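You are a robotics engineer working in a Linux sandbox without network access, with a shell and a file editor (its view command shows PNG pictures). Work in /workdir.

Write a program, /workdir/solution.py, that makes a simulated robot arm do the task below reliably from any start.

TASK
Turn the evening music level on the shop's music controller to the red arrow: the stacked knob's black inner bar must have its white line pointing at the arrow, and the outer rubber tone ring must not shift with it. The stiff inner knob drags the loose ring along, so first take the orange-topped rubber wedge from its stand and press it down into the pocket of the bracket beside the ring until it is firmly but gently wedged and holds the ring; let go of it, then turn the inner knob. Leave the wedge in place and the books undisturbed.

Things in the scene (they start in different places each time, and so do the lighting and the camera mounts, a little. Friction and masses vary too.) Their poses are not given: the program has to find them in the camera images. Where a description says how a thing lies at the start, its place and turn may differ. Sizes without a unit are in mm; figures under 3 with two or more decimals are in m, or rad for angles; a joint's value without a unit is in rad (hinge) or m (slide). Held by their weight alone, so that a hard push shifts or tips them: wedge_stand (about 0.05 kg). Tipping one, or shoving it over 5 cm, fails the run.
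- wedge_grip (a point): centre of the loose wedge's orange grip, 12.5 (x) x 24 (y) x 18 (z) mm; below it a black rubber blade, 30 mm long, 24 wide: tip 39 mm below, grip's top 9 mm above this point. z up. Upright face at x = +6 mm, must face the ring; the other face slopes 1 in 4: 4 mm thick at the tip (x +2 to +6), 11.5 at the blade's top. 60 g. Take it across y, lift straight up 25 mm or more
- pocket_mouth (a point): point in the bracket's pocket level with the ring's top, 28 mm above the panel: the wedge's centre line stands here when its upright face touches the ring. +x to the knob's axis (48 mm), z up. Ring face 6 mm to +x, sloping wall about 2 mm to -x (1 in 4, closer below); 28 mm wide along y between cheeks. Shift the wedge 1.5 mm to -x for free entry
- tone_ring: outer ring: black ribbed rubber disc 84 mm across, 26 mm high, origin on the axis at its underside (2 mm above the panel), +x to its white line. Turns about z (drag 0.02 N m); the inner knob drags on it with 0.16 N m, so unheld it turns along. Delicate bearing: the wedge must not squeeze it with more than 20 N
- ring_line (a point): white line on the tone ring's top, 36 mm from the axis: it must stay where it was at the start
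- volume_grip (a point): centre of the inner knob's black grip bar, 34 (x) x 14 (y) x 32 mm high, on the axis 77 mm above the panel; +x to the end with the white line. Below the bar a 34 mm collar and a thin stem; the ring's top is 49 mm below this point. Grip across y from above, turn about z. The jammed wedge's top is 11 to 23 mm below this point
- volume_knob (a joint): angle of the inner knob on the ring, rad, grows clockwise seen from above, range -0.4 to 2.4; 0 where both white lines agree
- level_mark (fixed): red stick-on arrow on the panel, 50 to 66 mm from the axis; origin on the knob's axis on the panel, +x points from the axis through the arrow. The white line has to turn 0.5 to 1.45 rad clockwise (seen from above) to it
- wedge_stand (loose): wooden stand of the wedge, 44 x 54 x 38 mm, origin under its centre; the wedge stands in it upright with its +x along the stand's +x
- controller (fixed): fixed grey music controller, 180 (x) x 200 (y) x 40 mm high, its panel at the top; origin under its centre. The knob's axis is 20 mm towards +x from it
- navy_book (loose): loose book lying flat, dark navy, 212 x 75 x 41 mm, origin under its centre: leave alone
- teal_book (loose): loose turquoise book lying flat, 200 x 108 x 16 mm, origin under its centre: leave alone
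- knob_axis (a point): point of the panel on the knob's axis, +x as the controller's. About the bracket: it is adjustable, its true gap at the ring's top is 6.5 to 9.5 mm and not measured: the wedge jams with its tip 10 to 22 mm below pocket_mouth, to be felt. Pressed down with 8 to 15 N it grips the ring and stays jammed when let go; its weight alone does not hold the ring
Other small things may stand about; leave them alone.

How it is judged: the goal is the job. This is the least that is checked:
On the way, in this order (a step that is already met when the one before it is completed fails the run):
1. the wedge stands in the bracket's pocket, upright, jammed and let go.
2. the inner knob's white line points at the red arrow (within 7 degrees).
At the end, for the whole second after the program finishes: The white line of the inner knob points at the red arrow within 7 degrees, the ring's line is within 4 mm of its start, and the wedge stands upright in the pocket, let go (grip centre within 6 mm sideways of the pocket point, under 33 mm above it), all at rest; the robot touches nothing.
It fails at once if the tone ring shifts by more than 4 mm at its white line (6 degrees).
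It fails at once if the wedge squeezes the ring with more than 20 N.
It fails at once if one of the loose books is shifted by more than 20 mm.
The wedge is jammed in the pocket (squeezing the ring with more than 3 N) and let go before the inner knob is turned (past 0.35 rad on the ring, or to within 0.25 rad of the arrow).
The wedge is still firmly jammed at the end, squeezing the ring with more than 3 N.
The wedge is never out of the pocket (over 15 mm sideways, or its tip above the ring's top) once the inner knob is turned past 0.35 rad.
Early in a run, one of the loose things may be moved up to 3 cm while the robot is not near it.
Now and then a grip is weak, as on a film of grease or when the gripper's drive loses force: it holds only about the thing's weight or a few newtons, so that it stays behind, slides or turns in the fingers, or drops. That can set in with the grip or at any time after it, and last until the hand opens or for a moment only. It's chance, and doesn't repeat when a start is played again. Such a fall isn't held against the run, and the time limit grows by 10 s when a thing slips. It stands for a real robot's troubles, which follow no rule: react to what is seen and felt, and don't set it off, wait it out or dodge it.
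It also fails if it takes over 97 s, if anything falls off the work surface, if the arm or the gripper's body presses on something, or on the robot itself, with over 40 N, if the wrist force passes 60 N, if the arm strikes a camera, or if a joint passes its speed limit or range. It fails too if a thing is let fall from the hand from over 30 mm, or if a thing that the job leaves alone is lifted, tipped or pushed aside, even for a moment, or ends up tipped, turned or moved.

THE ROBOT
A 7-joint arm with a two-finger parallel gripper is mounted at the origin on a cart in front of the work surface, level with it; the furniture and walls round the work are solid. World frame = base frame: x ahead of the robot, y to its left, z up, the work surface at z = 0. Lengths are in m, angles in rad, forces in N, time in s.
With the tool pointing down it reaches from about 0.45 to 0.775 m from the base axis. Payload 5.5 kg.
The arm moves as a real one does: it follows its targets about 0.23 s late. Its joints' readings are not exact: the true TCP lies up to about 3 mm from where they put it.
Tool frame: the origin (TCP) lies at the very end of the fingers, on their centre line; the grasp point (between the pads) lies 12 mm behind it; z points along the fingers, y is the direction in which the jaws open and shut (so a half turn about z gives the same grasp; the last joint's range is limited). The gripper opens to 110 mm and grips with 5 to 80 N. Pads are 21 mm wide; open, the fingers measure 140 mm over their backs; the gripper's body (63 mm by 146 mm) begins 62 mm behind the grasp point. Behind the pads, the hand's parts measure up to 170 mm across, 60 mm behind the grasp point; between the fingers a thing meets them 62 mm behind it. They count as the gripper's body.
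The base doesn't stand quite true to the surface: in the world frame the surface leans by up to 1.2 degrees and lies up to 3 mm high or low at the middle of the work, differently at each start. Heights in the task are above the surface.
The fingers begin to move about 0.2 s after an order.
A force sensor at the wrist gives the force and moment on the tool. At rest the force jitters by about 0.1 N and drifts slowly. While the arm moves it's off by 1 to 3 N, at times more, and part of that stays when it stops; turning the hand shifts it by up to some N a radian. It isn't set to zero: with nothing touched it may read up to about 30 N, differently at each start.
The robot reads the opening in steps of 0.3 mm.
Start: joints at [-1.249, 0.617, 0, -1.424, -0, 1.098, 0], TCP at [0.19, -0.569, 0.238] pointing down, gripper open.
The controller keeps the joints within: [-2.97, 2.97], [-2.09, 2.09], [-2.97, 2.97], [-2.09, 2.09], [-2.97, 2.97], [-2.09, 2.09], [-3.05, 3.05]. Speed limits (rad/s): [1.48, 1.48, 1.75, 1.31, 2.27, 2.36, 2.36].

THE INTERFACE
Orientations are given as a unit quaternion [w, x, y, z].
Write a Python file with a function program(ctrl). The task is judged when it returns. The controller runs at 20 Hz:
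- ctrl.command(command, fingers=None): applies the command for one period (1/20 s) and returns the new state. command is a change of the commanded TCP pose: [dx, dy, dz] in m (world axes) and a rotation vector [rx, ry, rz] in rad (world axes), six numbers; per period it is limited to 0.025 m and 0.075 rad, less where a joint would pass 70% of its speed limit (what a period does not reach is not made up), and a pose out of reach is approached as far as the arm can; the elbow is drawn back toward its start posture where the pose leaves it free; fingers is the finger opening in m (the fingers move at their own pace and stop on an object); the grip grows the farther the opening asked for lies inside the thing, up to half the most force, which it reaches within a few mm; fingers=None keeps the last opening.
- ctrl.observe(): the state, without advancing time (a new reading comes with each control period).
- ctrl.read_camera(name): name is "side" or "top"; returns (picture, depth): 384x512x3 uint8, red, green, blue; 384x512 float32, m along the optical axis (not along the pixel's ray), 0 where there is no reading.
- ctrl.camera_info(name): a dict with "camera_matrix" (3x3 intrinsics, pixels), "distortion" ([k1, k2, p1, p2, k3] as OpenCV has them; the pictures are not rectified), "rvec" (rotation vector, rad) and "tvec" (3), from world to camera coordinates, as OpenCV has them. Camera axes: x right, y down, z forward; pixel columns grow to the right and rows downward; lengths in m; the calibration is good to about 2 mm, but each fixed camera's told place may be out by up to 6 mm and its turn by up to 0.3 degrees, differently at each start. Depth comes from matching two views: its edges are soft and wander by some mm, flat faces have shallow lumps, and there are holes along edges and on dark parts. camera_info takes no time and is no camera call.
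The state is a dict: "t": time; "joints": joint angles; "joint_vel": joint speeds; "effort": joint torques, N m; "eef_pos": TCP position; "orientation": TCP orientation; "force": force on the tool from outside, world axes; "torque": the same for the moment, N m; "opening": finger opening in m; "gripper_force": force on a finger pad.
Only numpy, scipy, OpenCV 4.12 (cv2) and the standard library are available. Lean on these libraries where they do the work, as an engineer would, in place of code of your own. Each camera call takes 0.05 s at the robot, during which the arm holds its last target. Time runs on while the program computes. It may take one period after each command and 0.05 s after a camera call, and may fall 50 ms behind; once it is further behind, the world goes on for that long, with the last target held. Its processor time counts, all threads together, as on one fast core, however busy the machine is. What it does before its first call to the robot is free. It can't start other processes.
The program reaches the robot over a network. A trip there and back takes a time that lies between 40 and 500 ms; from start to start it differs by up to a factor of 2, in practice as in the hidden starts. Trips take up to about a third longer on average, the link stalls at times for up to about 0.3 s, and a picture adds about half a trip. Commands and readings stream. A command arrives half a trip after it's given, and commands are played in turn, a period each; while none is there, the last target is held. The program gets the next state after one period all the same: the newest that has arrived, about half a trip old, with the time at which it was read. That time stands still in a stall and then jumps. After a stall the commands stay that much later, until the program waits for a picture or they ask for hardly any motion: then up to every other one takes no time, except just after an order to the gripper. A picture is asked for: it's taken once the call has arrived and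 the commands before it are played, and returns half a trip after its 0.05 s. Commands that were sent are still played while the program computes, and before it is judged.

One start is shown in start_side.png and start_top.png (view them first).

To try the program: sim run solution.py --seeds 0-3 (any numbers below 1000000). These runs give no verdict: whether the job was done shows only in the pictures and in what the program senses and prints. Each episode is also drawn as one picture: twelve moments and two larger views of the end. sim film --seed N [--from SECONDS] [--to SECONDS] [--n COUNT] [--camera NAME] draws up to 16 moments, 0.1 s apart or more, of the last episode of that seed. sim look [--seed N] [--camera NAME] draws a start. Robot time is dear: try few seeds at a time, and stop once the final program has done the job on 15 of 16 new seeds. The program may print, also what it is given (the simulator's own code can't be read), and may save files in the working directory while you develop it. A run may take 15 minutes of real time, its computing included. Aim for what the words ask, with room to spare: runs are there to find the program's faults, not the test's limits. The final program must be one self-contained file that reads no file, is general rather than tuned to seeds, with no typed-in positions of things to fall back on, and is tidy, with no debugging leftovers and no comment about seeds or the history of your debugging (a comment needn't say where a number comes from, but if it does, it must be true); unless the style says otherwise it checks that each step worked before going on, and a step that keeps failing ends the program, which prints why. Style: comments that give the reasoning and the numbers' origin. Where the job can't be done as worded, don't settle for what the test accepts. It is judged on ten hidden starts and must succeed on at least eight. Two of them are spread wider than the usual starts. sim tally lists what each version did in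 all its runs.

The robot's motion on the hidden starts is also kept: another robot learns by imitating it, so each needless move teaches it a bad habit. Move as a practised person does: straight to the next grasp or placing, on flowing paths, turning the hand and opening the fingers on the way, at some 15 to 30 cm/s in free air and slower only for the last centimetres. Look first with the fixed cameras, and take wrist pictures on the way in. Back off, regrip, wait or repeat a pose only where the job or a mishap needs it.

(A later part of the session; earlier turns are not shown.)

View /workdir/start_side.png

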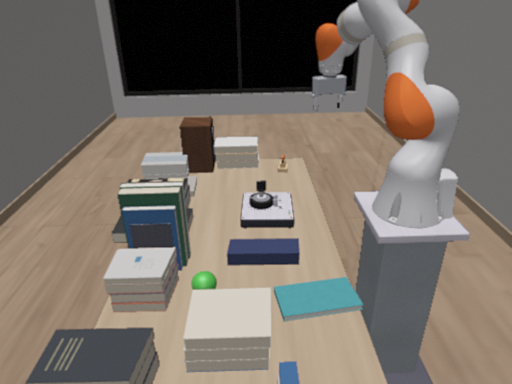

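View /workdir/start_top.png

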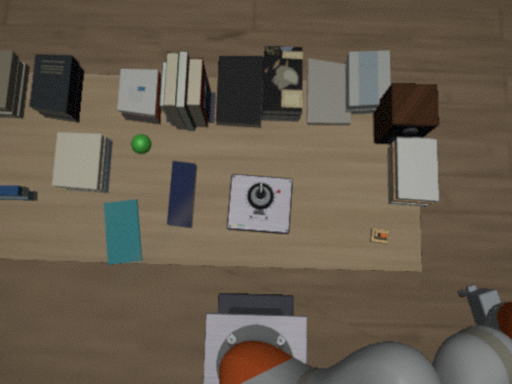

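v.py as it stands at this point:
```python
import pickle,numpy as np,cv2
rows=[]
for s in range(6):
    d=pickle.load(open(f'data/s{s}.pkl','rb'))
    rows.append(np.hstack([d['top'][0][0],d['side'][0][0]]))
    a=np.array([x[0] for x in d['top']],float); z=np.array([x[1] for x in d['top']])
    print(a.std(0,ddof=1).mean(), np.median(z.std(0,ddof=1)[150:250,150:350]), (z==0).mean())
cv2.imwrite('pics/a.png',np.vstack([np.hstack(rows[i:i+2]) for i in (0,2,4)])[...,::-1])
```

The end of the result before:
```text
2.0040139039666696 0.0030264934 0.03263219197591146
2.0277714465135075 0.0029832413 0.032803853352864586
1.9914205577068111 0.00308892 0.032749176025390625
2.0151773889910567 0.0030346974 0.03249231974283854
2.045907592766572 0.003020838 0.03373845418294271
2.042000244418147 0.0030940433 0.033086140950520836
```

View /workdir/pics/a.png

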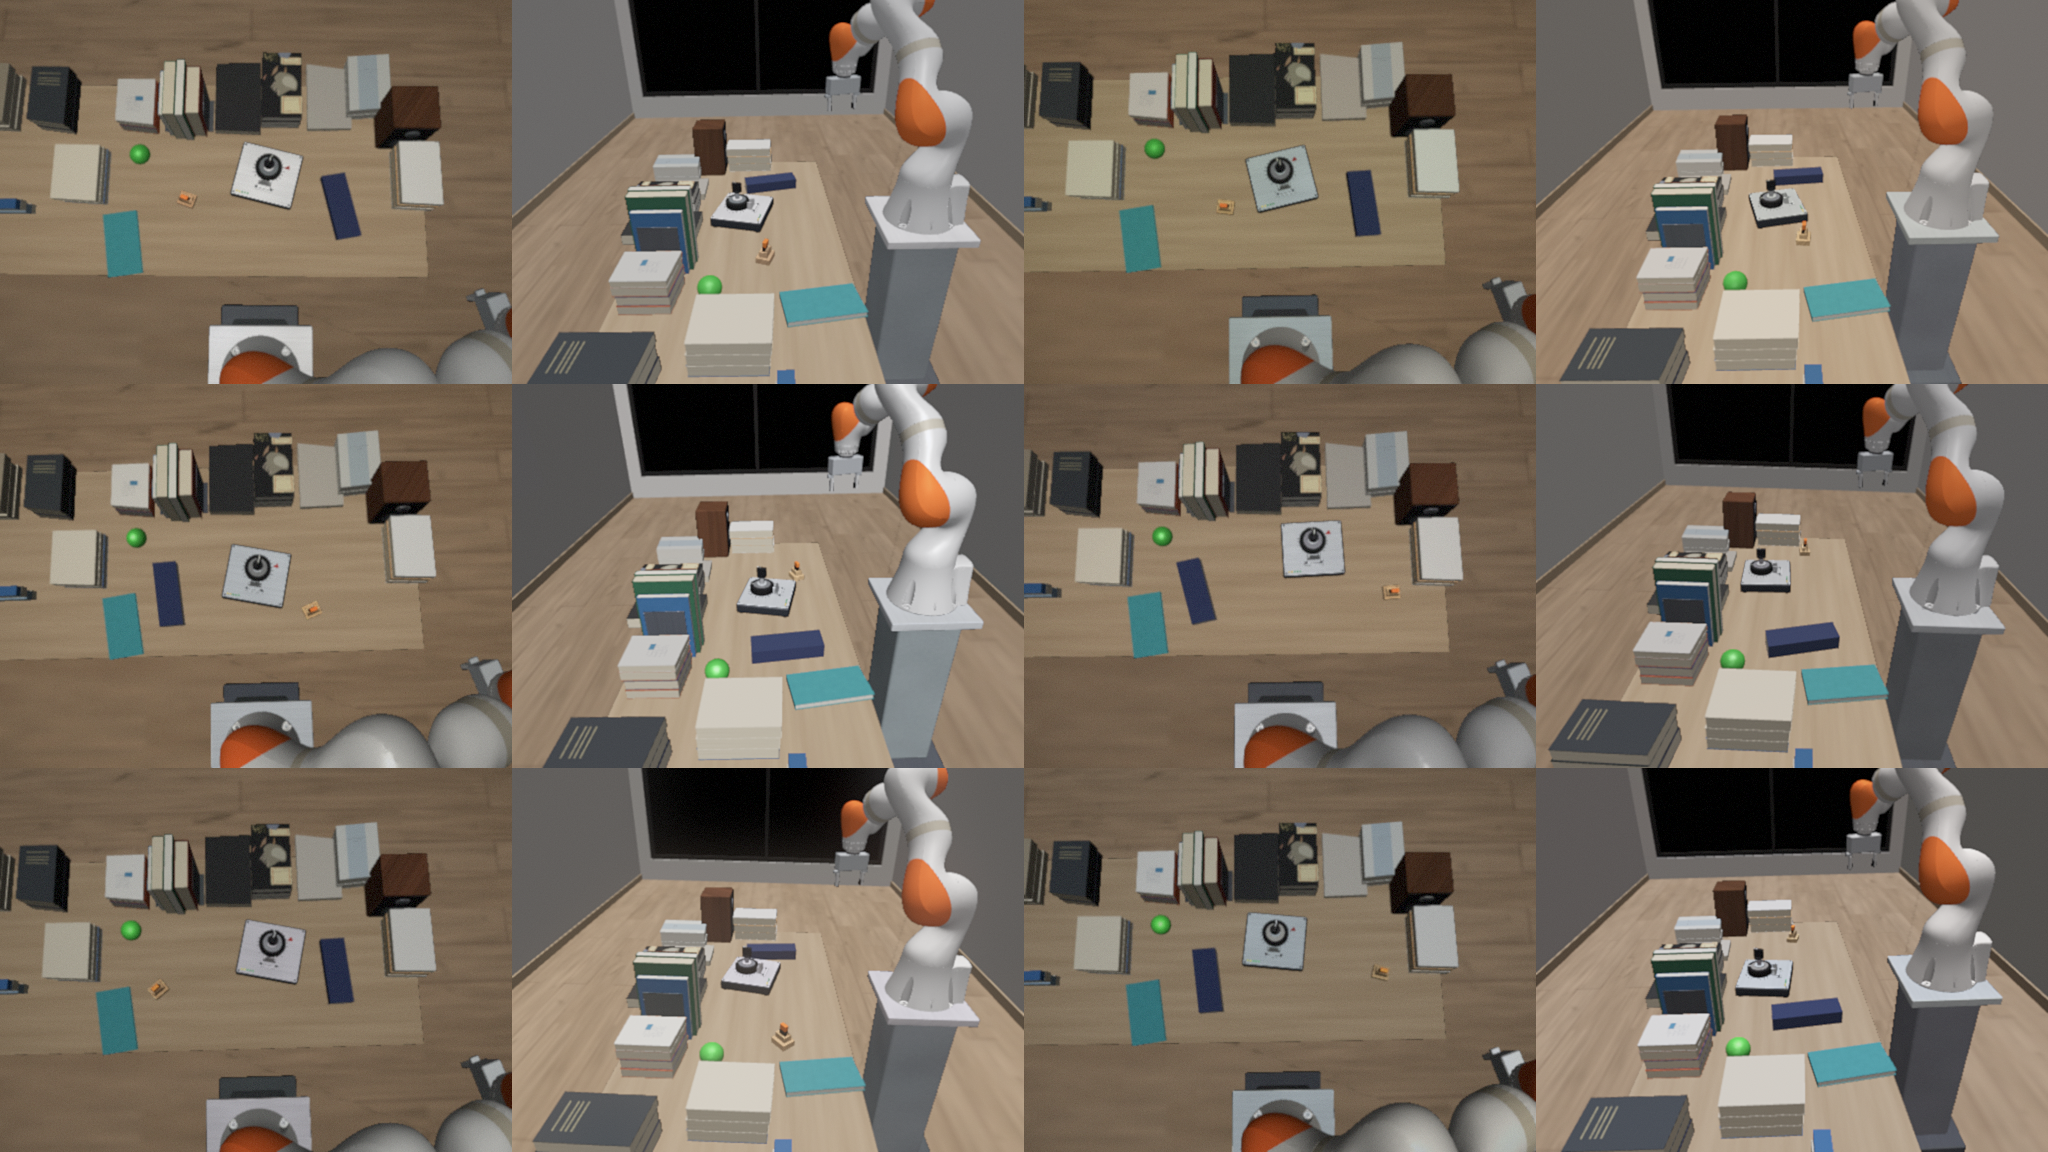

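```bash
cd /workdir; cat > v.py <<'E'
import pickle,numpy as np,cv2
C=[((267,175),(742,208),(187,199),(765,250)),((1282,178),(1777,205),(1225,207),(1803,233)),((257,575),(766,592),(312,610),(796,571)),((1312,548),(1766,572),(1391,593),(1804,547)),((271,951),(750,972),(157,989),(783,1036)),((1275,940),(1764,973),(1380,972),(1793,934))]
A=[];B=[]
def crop(im,c,r,k):
    x,y=c[0]%512,c[1]%384
    return cv2.resize(im[y-r:y+r,x-r:x+r],None,fx=k,fy=k,interpolation=cv2.INTER_CUBIC)
for s in range(6):
    d=pickle.load(open(f'data/s{s}.pkl','rb'))
    t=np.mean([x[0] for x in d['top']],0).astype(np.float32); sd=np.mean([x[0] for x in d['side']],0).astype(np.float32)
    A.append(np.vstack([crop(t,C[s][0],40,8),crop(sd,C[s][1],40,8)]))
    B.append(np.vstack([crop(t,C[s][2],16,10),crop(sd,C[s][3],16,10)]))
f=lambda x:np.clip(x,0,255).astype(np.uint8)[...,::-1]
cv2.imwrite('pics/a.png',f(np.hstack(A[:3])));cv2.imwrite('pics/a2.png',f(np.hstack(A[3:])));cv2.imwrite('pics/b.png',f(np.hstack(B)))
E
python3 v.py
```

View /workdir/pics/a.png

View /workdir/pics/a2.png

View /workdir/pics/b.png

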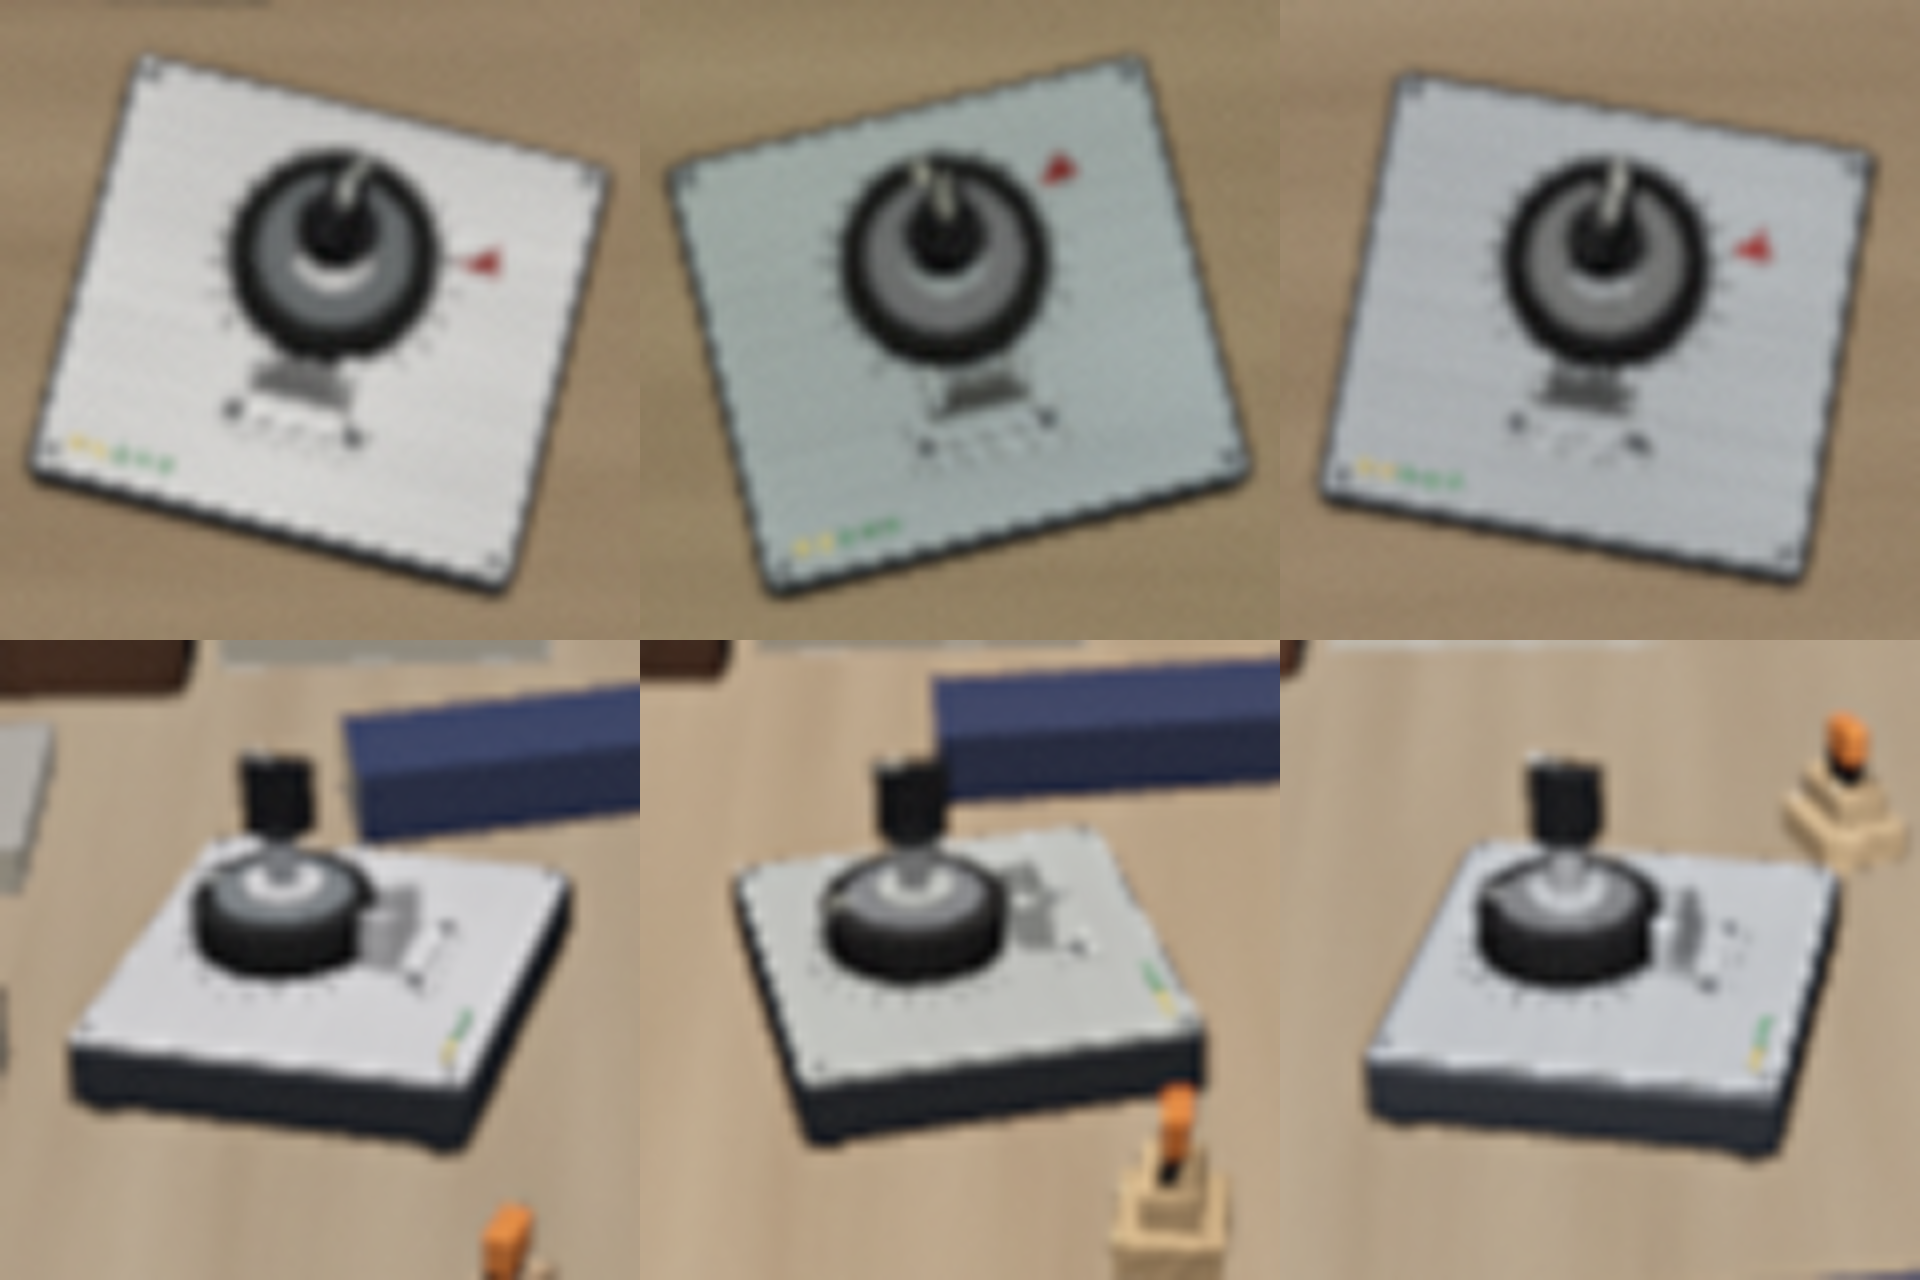

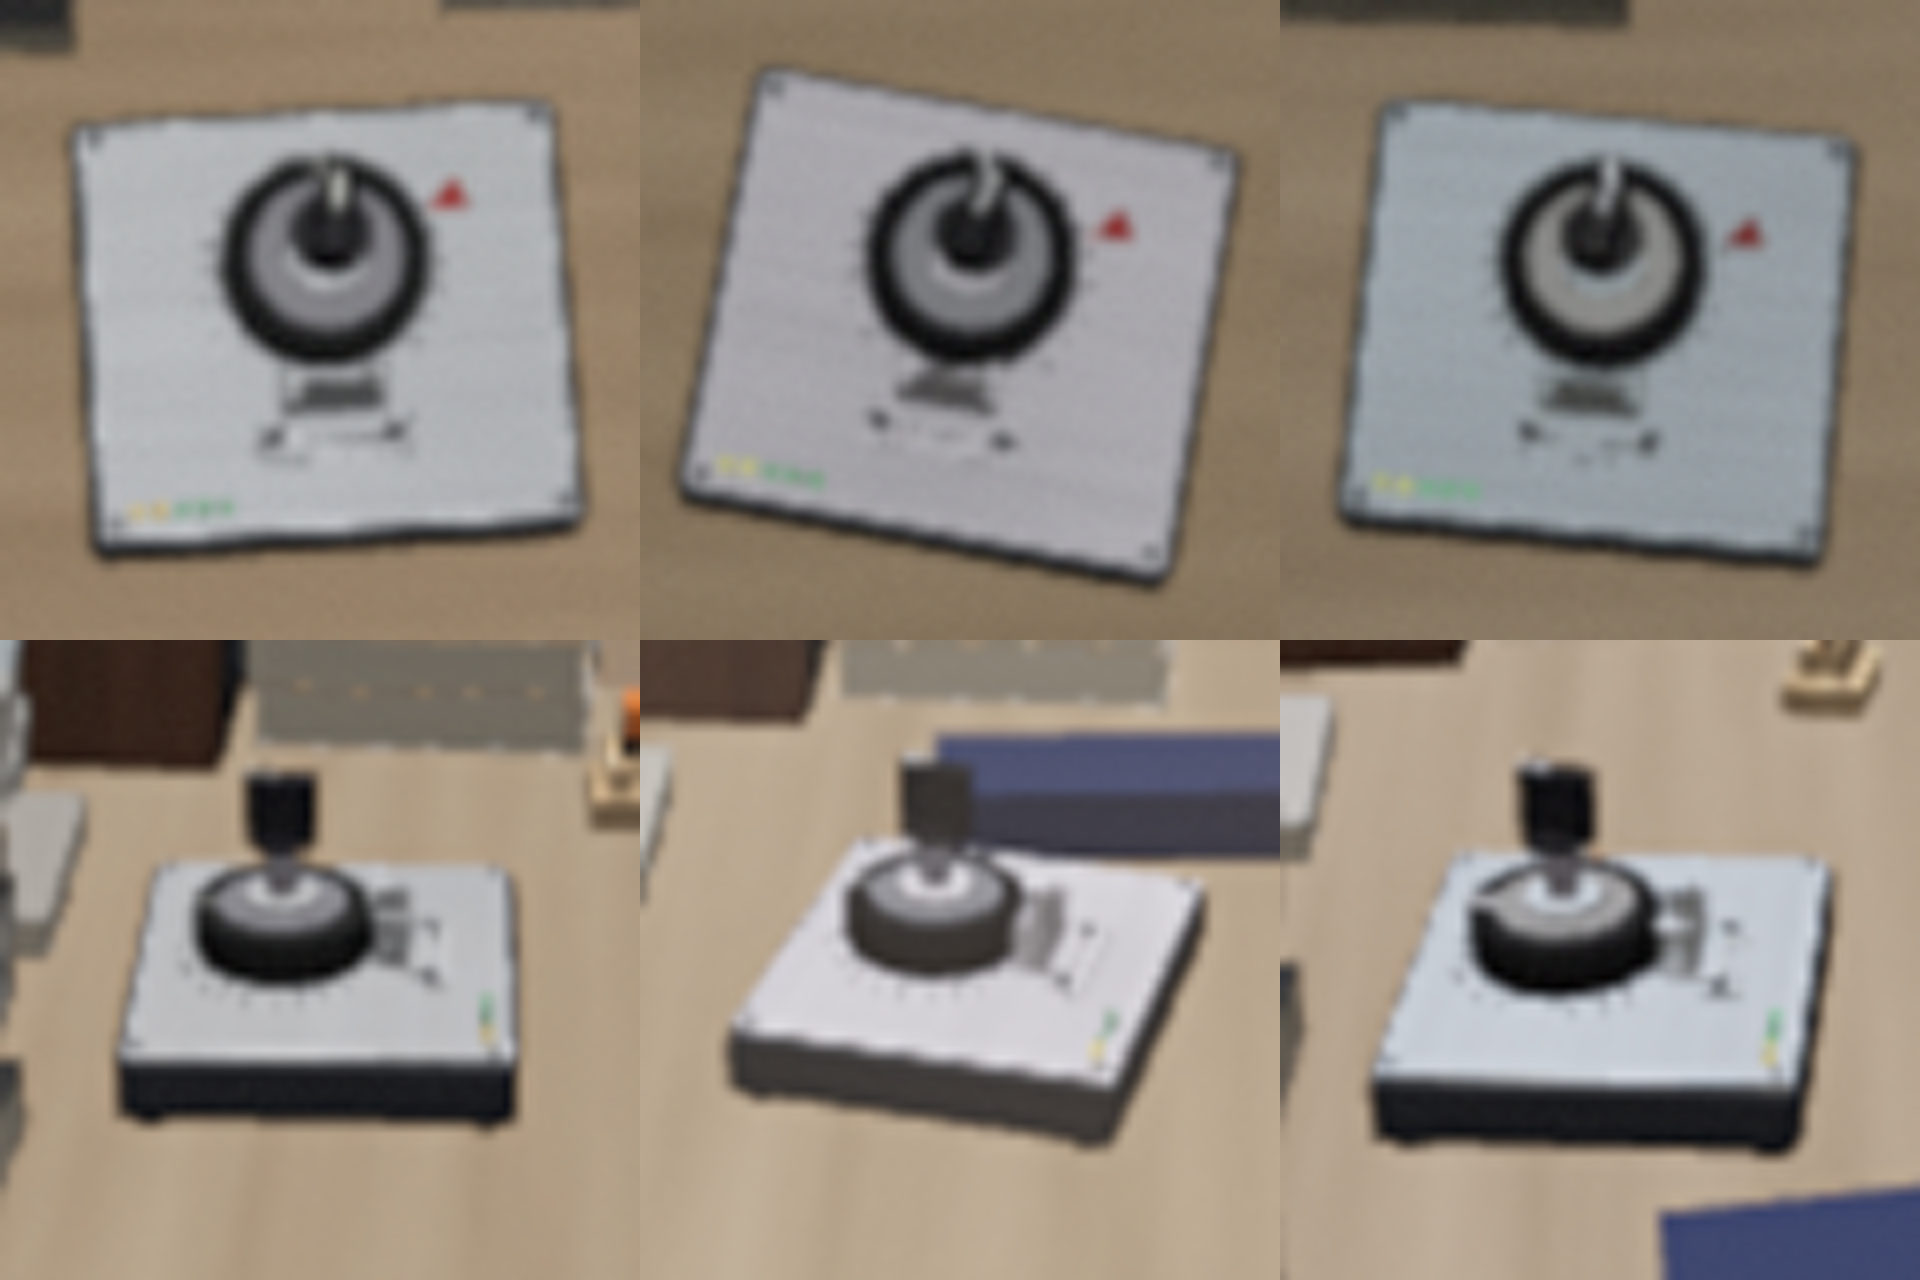

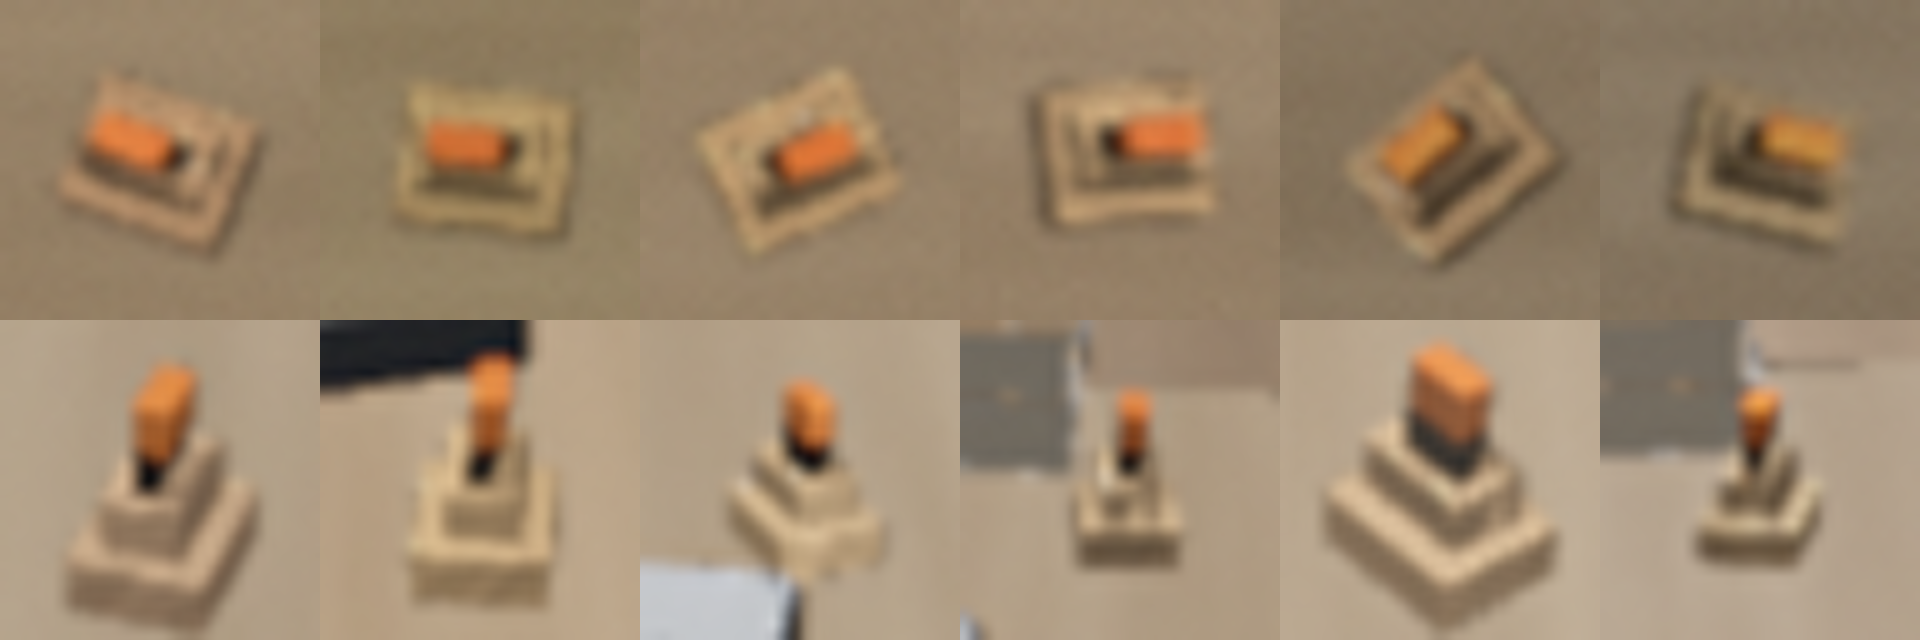

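```bash
cd /workdir; sim look --seed 0 --camera xx; sim look --seed 0; sim film --seed 0 --n 2; ls -la pics; cat > v2.py <<'E'
import pickle,numpy as np,cv2
np.set_printoptions(precision=4,suppress=True)
out=[]
for s in range(6):
    d=pickle.load(open(f'data/s{s}.pkl','rb'))
    row=[]
    for n in ('top','side'):
        i=d['info'][n];R=cv2.Rodrigues(i['rvec'])[0];c=-R.T@i['tvec']
        zs=np.array([x[1] for x in d[n]]); z=zs.sum(0)/np.maximum((zs>0).sum(0),1)
        u,v=np.meshgrid(np.arange(512.),np.arange(384.))
        p=cv2.undistortPoints(np.dstack([u,v]).reshape(-1,1,2),i['camera_matrix'],i['distortion']).reshape(384,512,2)
        P=(np.dstack([p,np.ones((384,512))])*z[...,None])@R+c
        m=(abs(P[...,2])<.02)&(P[...,0]>.38)&(P[...,0]<.72)&(abs(P[...,1])<.5)
        for k in range(4):
            A=np.c_[P[m][:,0]-.55,P[m][:,1],np.ones(m.sum())];co=np.linalg.lstsq(A,P[m][:,2],rcond=None)[0]
            r=P[...,2]-(co[0]*(P[...,0]-.55)+co[1]*P[...,1]+co[2]); m&=abs(r)<.008
        print(s,n,c,co,r[m].std())
        im=cv2.applyColorMap(np.clip((r+.015)/.09*255,0,255).astype(np.uint8),cv2.COLORMAP_TURBO);im[z==0]=0
        row.append(cv2.resize(im,None,fx=2,fy=2,interpolation=0))
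    out.append(np.hstack(row))
cv2.imwrite('pics/a.png',np.vstack(out[:2]))
E
python3 v2.py
```

View /workdir/pics/a.png

```text
picture: /workdir/pics/look_2.png
picture: /workdir/pics/part_0_0.png
total 4356
drwxr-xr-x 2 agent agent    4096 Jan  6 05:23 .
drwxr-xr-x 4 agent agent    4096 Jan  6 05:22 ..
-rw-r--r-- 1 agent agent 1671343 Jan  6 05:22 a.png
-rw-r--r-- 1 agent agent 1639406 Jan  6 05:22 a2.png
-rw-r--r-- 1 agent agent  715345 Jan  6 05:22 b.png
-rw-r--r-- 1 agent agent  247700 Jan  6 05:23 look_2.png
-rw-r--r-- 1 agent agent  165361 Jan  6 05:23 part_0_0.png
0 top [ 0.3037 -0.0044  1.4571] [-0.0014  0.0112  0.0034] 0.0020896780234367297
0 side [0.5336 1.1641 0.7061] [-0.0033  0.0113 -0.0028] 0.0017330360960707324
1 top [0.327  0.0027 1.4535] [-0.0195  0.003  -0.0015] 0.0020556848376270882
1 side [0.5627 1.1776 0.712 ] [-0.016  -0.0039  0.0004] 0.001865007611730206
2 top [ 0.284  -0.0269  1.477 ] [0.0039 0.0156 0.0031] 0.0021525182257373272
2 side [0.5535 1.1618 0.7244] [ 0.004   0.0173 -0.0107] 0.002000769164837292
3 top [ 0.2753 -0.0153  1.4661] [ 0.0178  0.0014 -0.0003] 0.002105230138639365
3 side [0.5189 1.1653 0.7094] [0.0198 0.0001 0.0046] 0.0019038101137098704
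4 top [0.3218 0.0054 1.452 ] [-0.0125 -0.0026 -0.0023] 0.0021166010716401696
4 side [0.5493 1.1806 0.7135] [-0.0141 -0.0026 -0.0007] 0.001711583483243744
5 top [ 0.2788 -0.0255  1.4768] [ 0.0003  0.0174 -0.0018] 0.0022066822778095746
5 side [0.5631 1.1553 0.7177] [ 0.0004  0.019  -0.0028] 0.0019212206639422338
refused: cameras: side, top
```

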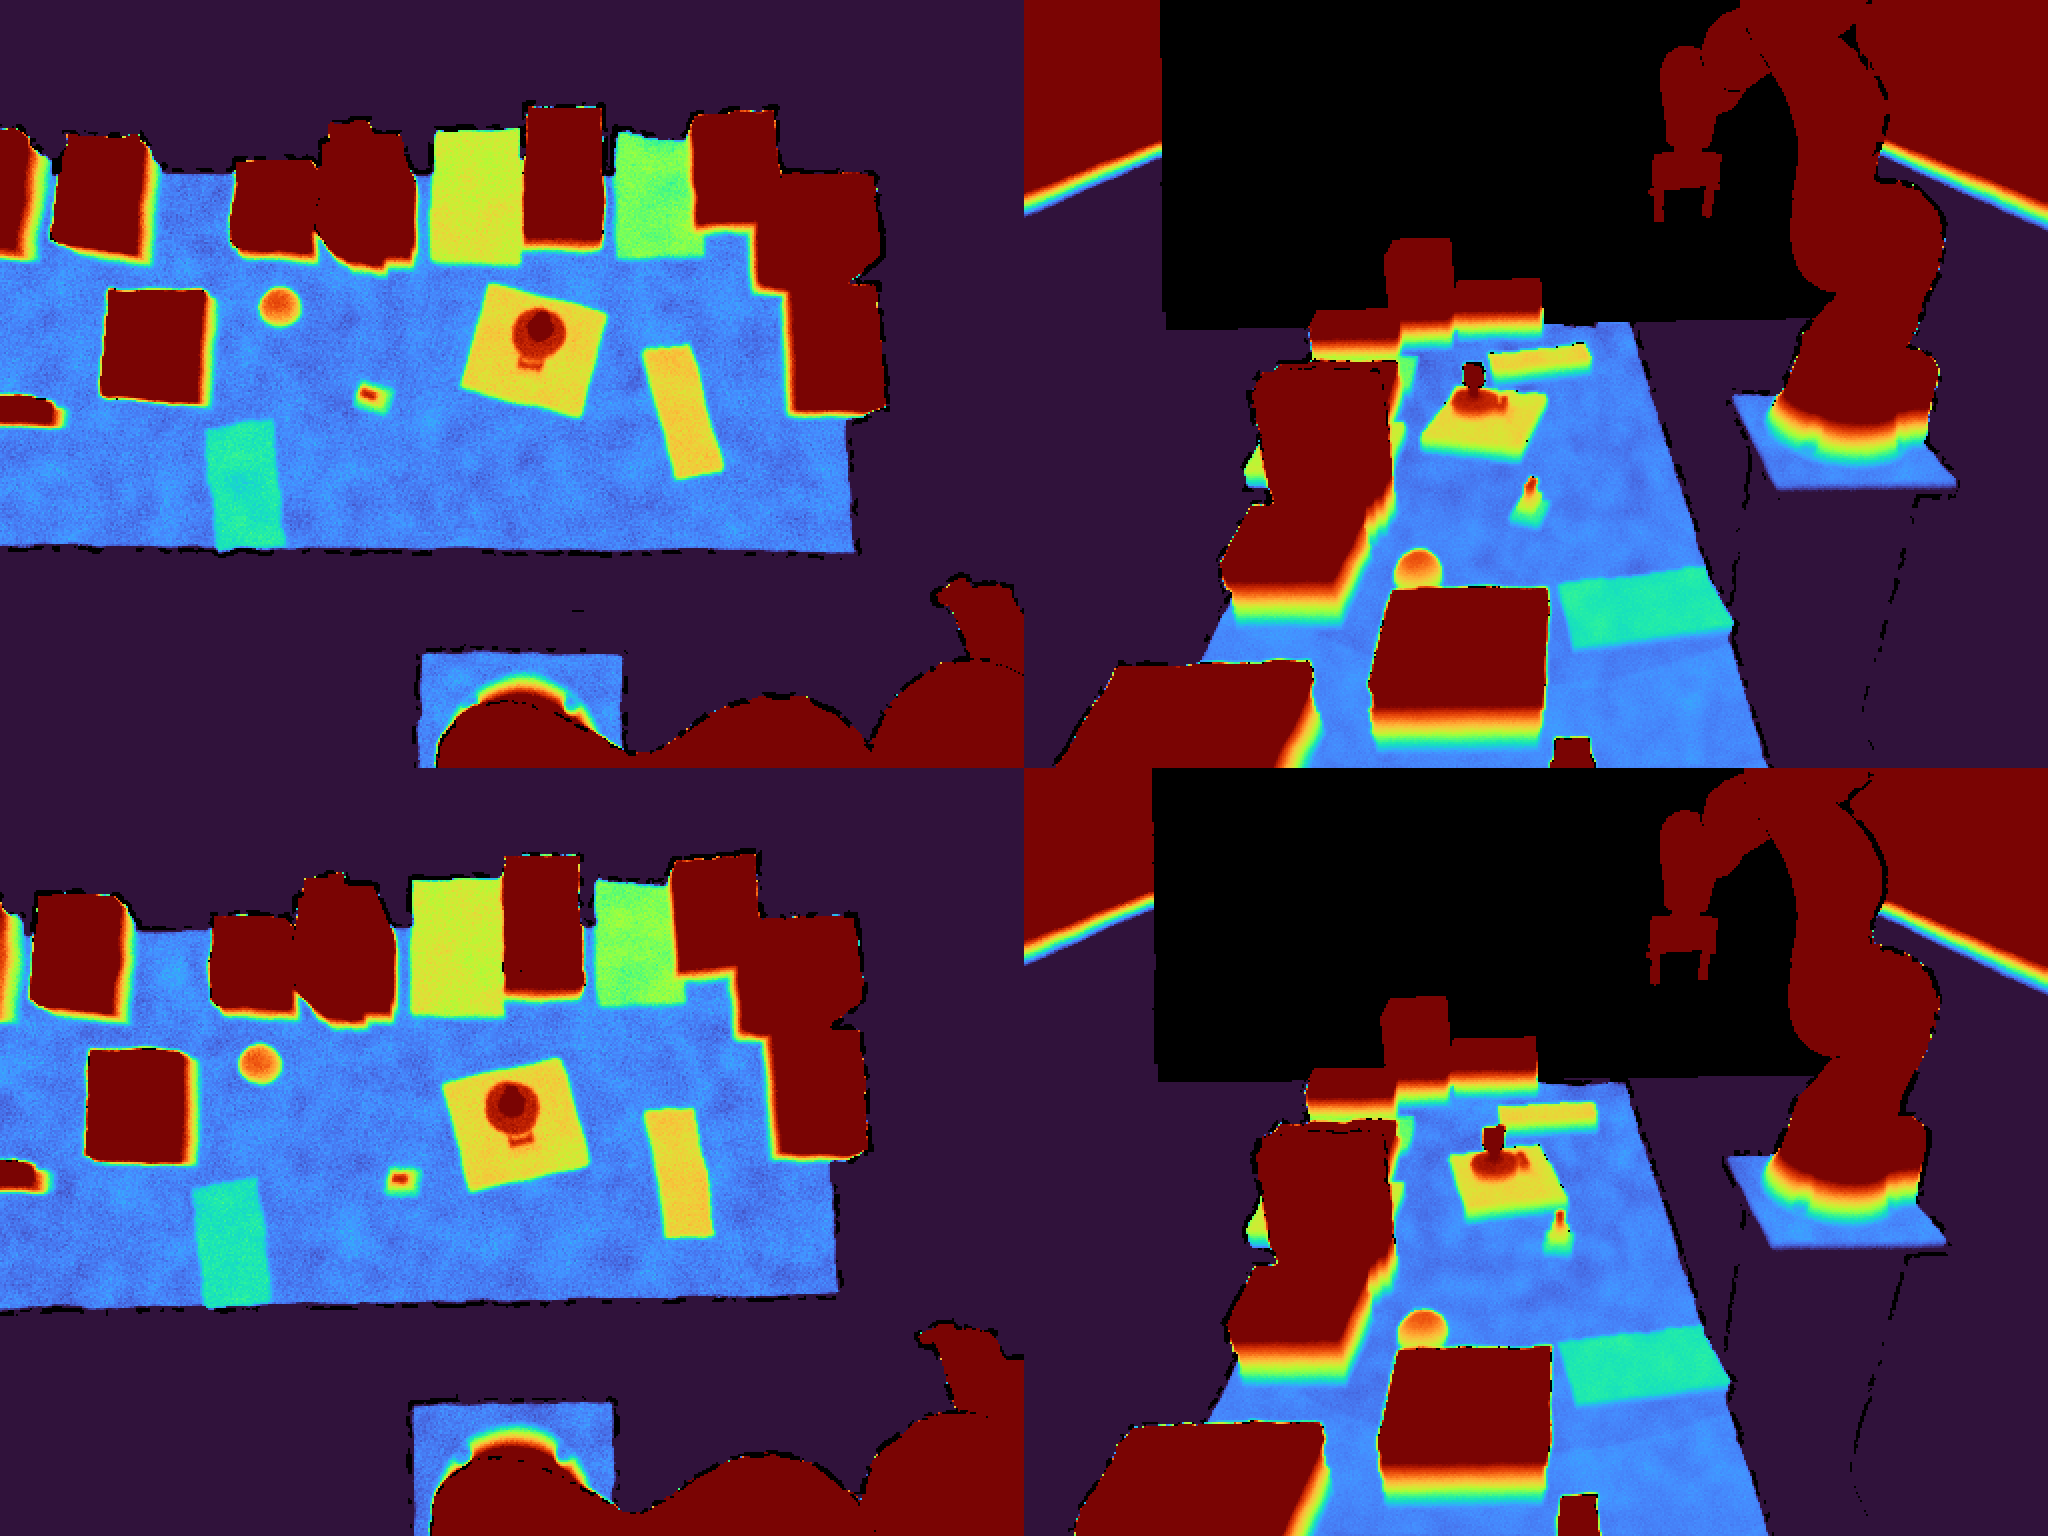

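```bash
cd /workdir; cat > per0.py <<'E'
import pickle,numpy as np,cv2
from scipy import ndimage, optimize
from scipy.spatial.transform import Rotation as Rot
np.set_printoptions(precision=4,suppress=True,linewidth=160)
class Cam:
    def __init__(s,i):
        s.K=i['camera_matrix'];s.D=i['distortion'];s.R=cv2.Rodrigues(i['rvec'])[0];s.c=-s.R.T@i['tvec']
        u,v=np.meshgrid(np.arange(512.),np.arange(384.))
        s.rays=np.dstack([cv2.undistortPoints(np.dstack([u,v]).reshape(-1,1,2),s.K,s.D).reshape(384,512,2),np.ones((384,512))])
    def proj(s,P):
        q=(P-s.c)@s.R.T;p=q[...,:2]/q[...,2:];p=p*(1+s.D[0]*(p**2).sum(-1,keepdims=True))
        return p*s.K[0,0]+s.K[:2,2]
    def cloud(s,z): return (s.rays*z[...,None])@s.R+s.c
def samp(im,uv,o=cv2.INTER_CUBIC): return cv2.remap(im.astype(np.float32),uv[...,0].astype(np.float32),uv[...,1].astype(np.float32),o)
def load(s,n):
    d=pickle.load(open(f'data/s{s}.pkl','rb'));cam=Cam(d['info'][n])
    zs=np.array([x[1] for x in d[n]]); z=zs.sum(0)/np.maximum((zs>0).sum(0),1)
    return cam,np.mean([x[0] for x in d[n]],0).astype(np.float32),z,zs
def plane(P):
    m=(abs(P[...,2])<.025)&(P[...,0]>.38)&(P[...,0]<.72)&(abs(P[...,1])<.5)
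    for k in range(4):
        A=np.c_[P[m][:,0],P[m][:,1],np.ones(m.sum())];co=np.linalg.lstsq(A,P[m][:,2],rcond=None)[0]
        r=P[...,2]-(co[0]*P[...,0]+co[1]*P[...,1]+co[2]); m&=abs(r)<.008
    return co,r
def frame(co,x,y,yaw):
    n=np.array([-co[0],-co[1],1]);n/=np.linalg.norm(n);a=np.array([np.cos(yaw),np.sin(yaw),0]);a-=n*(a@n);a/=np.linalg.norm(a)
    return np.c_[a,np.cross(n,a),n],np.array([x,y,co@[x,y,1]])
def fit(cam,im,z):
    P=cam.cloud(z);co,h=plane(P)
    m=(abs(h-.04)<.008)&(im.min(2)>100)&(P[...,0]>.3)&(P[...,0]<.78)&(abs(P[...,1])<.35)
    l,n=ndimage.label(m);k=np.argmax(np.bincount(l[m]));(cx,cy),(w,hh),a=cv2.minAreaRect(P[l==k][:,:2].astype(np.float32))
    yaw=np.radians((a+45)%90-45)
    p=np.array([cx,cy,yaw,.09,.1]);g=im[...,2]
    t=np.linspace(-.85,.85,50);o=np.ones(50)
    U=np.vstack([np.c_[o,t],np.c_[-o,t],np.c_[t,o],np.c_[t,-o]]);N=np.repeat([[1,0],[-1,0],[0,1],[0,-1]],50,0)
    def pts(p,off=0):
        R,c=frame(co,*p[:3]);return cam.proj(np.c_[U*p[3:5]+N*off,np.full(200,.04)]@R.T+c)
    for it in range(3):
        q=pts(p);n=pts(p,.001)-q;n/=np.linalg.norm(n,axis=1)[:,None]
        s=np.arange(-3,3.01,.1);pr=samp(g,q[:,None]+n[:,None]*s[None,:,None]);gr=-ndimage.gaussian_filter1d(pr,3,axis=1,order=1)
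        e=q+n*s[gr.argmax(1)][:,None]
        r=optimize.least_squares(lambda p:((pts(p)-e)*n).sum(1),p,loss='soft_l1',f_scale=.3,x_scale=.01);p=r.x
    return co,p,r.fun.std(),P
if __name__=='__main__':
    A=[];H=[];S=[]
    for s in range(6):
        cam,im,z,zs=load(s,'top');co,p,e,P=fit(cam,im,z);print(p,e)
        R,c=frame(co,*p[:3])
        X,Y=np.meshgrid(np.arange(.08,-.08,-.00025),np.arange(.08,-.08,-.00025),indexing='ij')
        uv=cam.proj(np.dstack([X,Y,X*0+.068])@R.T+c);A.append(samp(im,uv))
        L=(P-c)@R;H.append(samp(L[...,2],uv,cv2.INTER_LINEAR))
        m=(abs(L[...,2])<.008)&(abs(L[...,0]+.05)<.12)&(abs(L[...,1])<.3)
        a=zs[:2].mean(0)-zs[2:].mean(0); g=lambda a,k:(ndimage.gaussian_filter(a*m,k)/ndimage.gaussian_filter(m*1.,k))[m].std()
        print('lumps',[round(g(L[...,2],k)*1e3,2) for k in (1,2,4,8)],'temporal',[round(g(a/2,k)*1e3,2) for k in (1,2,4,8)])
    h=np.mean(H,0)
    print(np.round((h[::-1][::8,::8][15:35,25:56]-.04)*1e3).astype(int))
    im=cv2.applyColorMap(np.clip((h-.035)/.045*255,0,255).astype(np.uint8),cv2.COLORMAP_TURBO)[...,::-1]
    A=[np.mean(A,0),im]+A[:4]
    cv2.imwrite('pics/a.png',np.clip(np.vstack([np.hstack(A[:3]),np.hstack(A[3:])]),0,255).astype(np.uint8)[...,::-1])
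E
python3 per0.py 2>&1 | grep -v -i warn
```

View /workdir/pics/a.png

```text
  a=zs[:2].mean(0)-zs[2:].mean(0); g=lambda a,k:(ndimage.gaussian_filter(a*m,k)/ndimage.gaussian_filter(m*1.,k))[m].std()
[ 0.6243 -0.0174 -0.2455  0.0866  0.096 ] 0.11527907748447369
lumps [np.float64(1.34), np.float64(1.14), np.float64(0.88), np.float64(0.52)] temporal [np.float64(13.4), np.float64(6.9), np.float64(3.45), np.float64(1.67)]
[ 0.5782 -0.0051  0.2235  0.0862  0.0957] 0.1408670415607127
lumps [np.float64(1.25), np.float64(1.05), np.float64(0.82), np.float64(0.53)] temporal [np.float64(13.95), np.float64(6.96), np.float64(3.62), np.float64(1.85)]
[ 0.554   0.0037 -0.2041  0.0863  0.0958] 0.12599013603585815
lumps [np.float64(1.31), np.float64(1.11), np.float64(0.89), np.float64(0.62)] temporal [np.float64(13.54), np.float64(6.73), np.float64(3.62), np.float64(1.99)]
[ 0.6378 -0.1018  0.0423  0.0865  0.0958] 0.17946551236984407
lumps [np.float64(1.31), np.float64(1.14), np.float64(0.9), np.float64(0.57)] temporal [np.float64(13.73), np.float64(6.76), np.float64(3.53), np.float64(1.93)]
[ 0.601  -0.0511 -0.2147  0.0864  0.096 ] 0.12566225038216616
lumps [np.float64(1.31), np.float64(1.1), np.float64(0.87), np.float64(0.61)] temporal [np.float64(14.21), np.float64(7.22), np.float64(3.8), np.float64(2.11)]
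[ 0.625   0.0178 -0.111   0.0865  0.0958] 0.1428279777881674
lumps [np.float64(1.47), np.float64(1.3), np.float64(1.1), np.float64(0.84)] temporal [np.float64(15.16), np.float64(7.74), np.float64(3.78), np.float64(2.04)]
[[ 1  2  2  2  2  2  3  3  3  3  3  3  3  4  4  3  3  3  4  4  4  3  3  4  4  4  4  3  2  2  2]
 [ 0  1  2  2  2  2  2  3  3  4  4  4  4  4  4  3  4  4  5  5  4  4  5  5  4  3  3  2  2  2  1]
 [ 0  1  2  2  2  1  2  3  3  4  4  4  5  5  5  4  4  5  5  5  5  5  6  6  5  4  3  2  1  2  1]
 [ 0  0  1  1  1  2  3  4  5  6  6  6  6  6  6  6  6  6  6  6  7  7  7  7  7  5  4  3  2  1  0]
 [ 0  0  0  0  1  3  5  6  8  8  8  8  9  8  9  9  9  9  9  9 10 10 10 10  9  7  5  3  2  0  0]
 [ 0  0  1  1  2  4  7  9 10 11 12 11 12 12 12 13 13 13 13 13 14 14 15 14 12  9  6  3  1  0  0]
 [ 0  0  0  1  3  5  8 12 15 16 17 17 17 17 17 17 17 18 19 18 18 19 19 18 16 12  7  4  1  0  0]
 [ 0  0  0  1  3  7 11 16 19 21 21 21 21 21 21 21 21 22 23 22 22 23 23 21 17 13  8  4  1  1  0]
 [ 0  0  0  1  4  8 14 19 22 24 24 24 23 24 24 24 24 24 24 24 24 24 24 22 18 13  9  4  1  1  0]
 [ 0  0  1  2  4  9 16 20 23 24 24 24 24 24 24 23 23 23 23 23 23 23 24 23 19 14  9  4  2  1  0]
 [ 0  1  1  1  4  9 16 21 23 23 23 22 22 21 22 21 20 20 20 19 20 21 22 22 20 14  8  4  2  1  0]
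 [ 0  0  1  2  5  9 16 20 21 20 19 18 18 17 18 18 16 16 16 16 17 18 19 20 19 13  8  4  2  1  0]
 [ 0  0  1  2  5  9 15 19 20 17 16 16 15 15 15 15 14 14 13 13 14 15 17 18 16 12  7  4  1  0  0]
 [ 1  1  2  3  6 10 14 18 19 17 15 15 15 15 15 16 15 15 14 14 14 15 16 16 15 11  7  4  0  0  0]
 [ 1  1  2  3  6 10 15 18 19 18 17 17 18 18 19 19 19 18 18 18 17 17 17 16 14 11  7  3  1  0  0]
 [ 1  2  3  4  7 11 15 18 19 20 20 21 21 22 22 23 22 22 22 21 21 20 19 18 15 12  7  4  2  1  0]
 [ 1  3  4  7 10 14 17 20 22 23 25 25 25 25 25 25 25 25 25 24 23 23 22 20 18 14 10  7  5  2  0]
 [ 2  4  7 10 14 18 21 23 25 26 26 27 27 27 27 27 27 26 26 26 25 25 24 23 21 18 15 12  8  5  2]
 [ 5  8 11 15 19 22 25 26 27 27 27 28 28 28 28 29 28 27 27 27 27 27 26 25 24 21 19 15 11  8  5]
 [ 8 13 16 20 23 26 27 28 28 28 28 29 29 28 28 28 28 28 27 27 28 28 27 27 26 24 21 18 14 12  8]]
```

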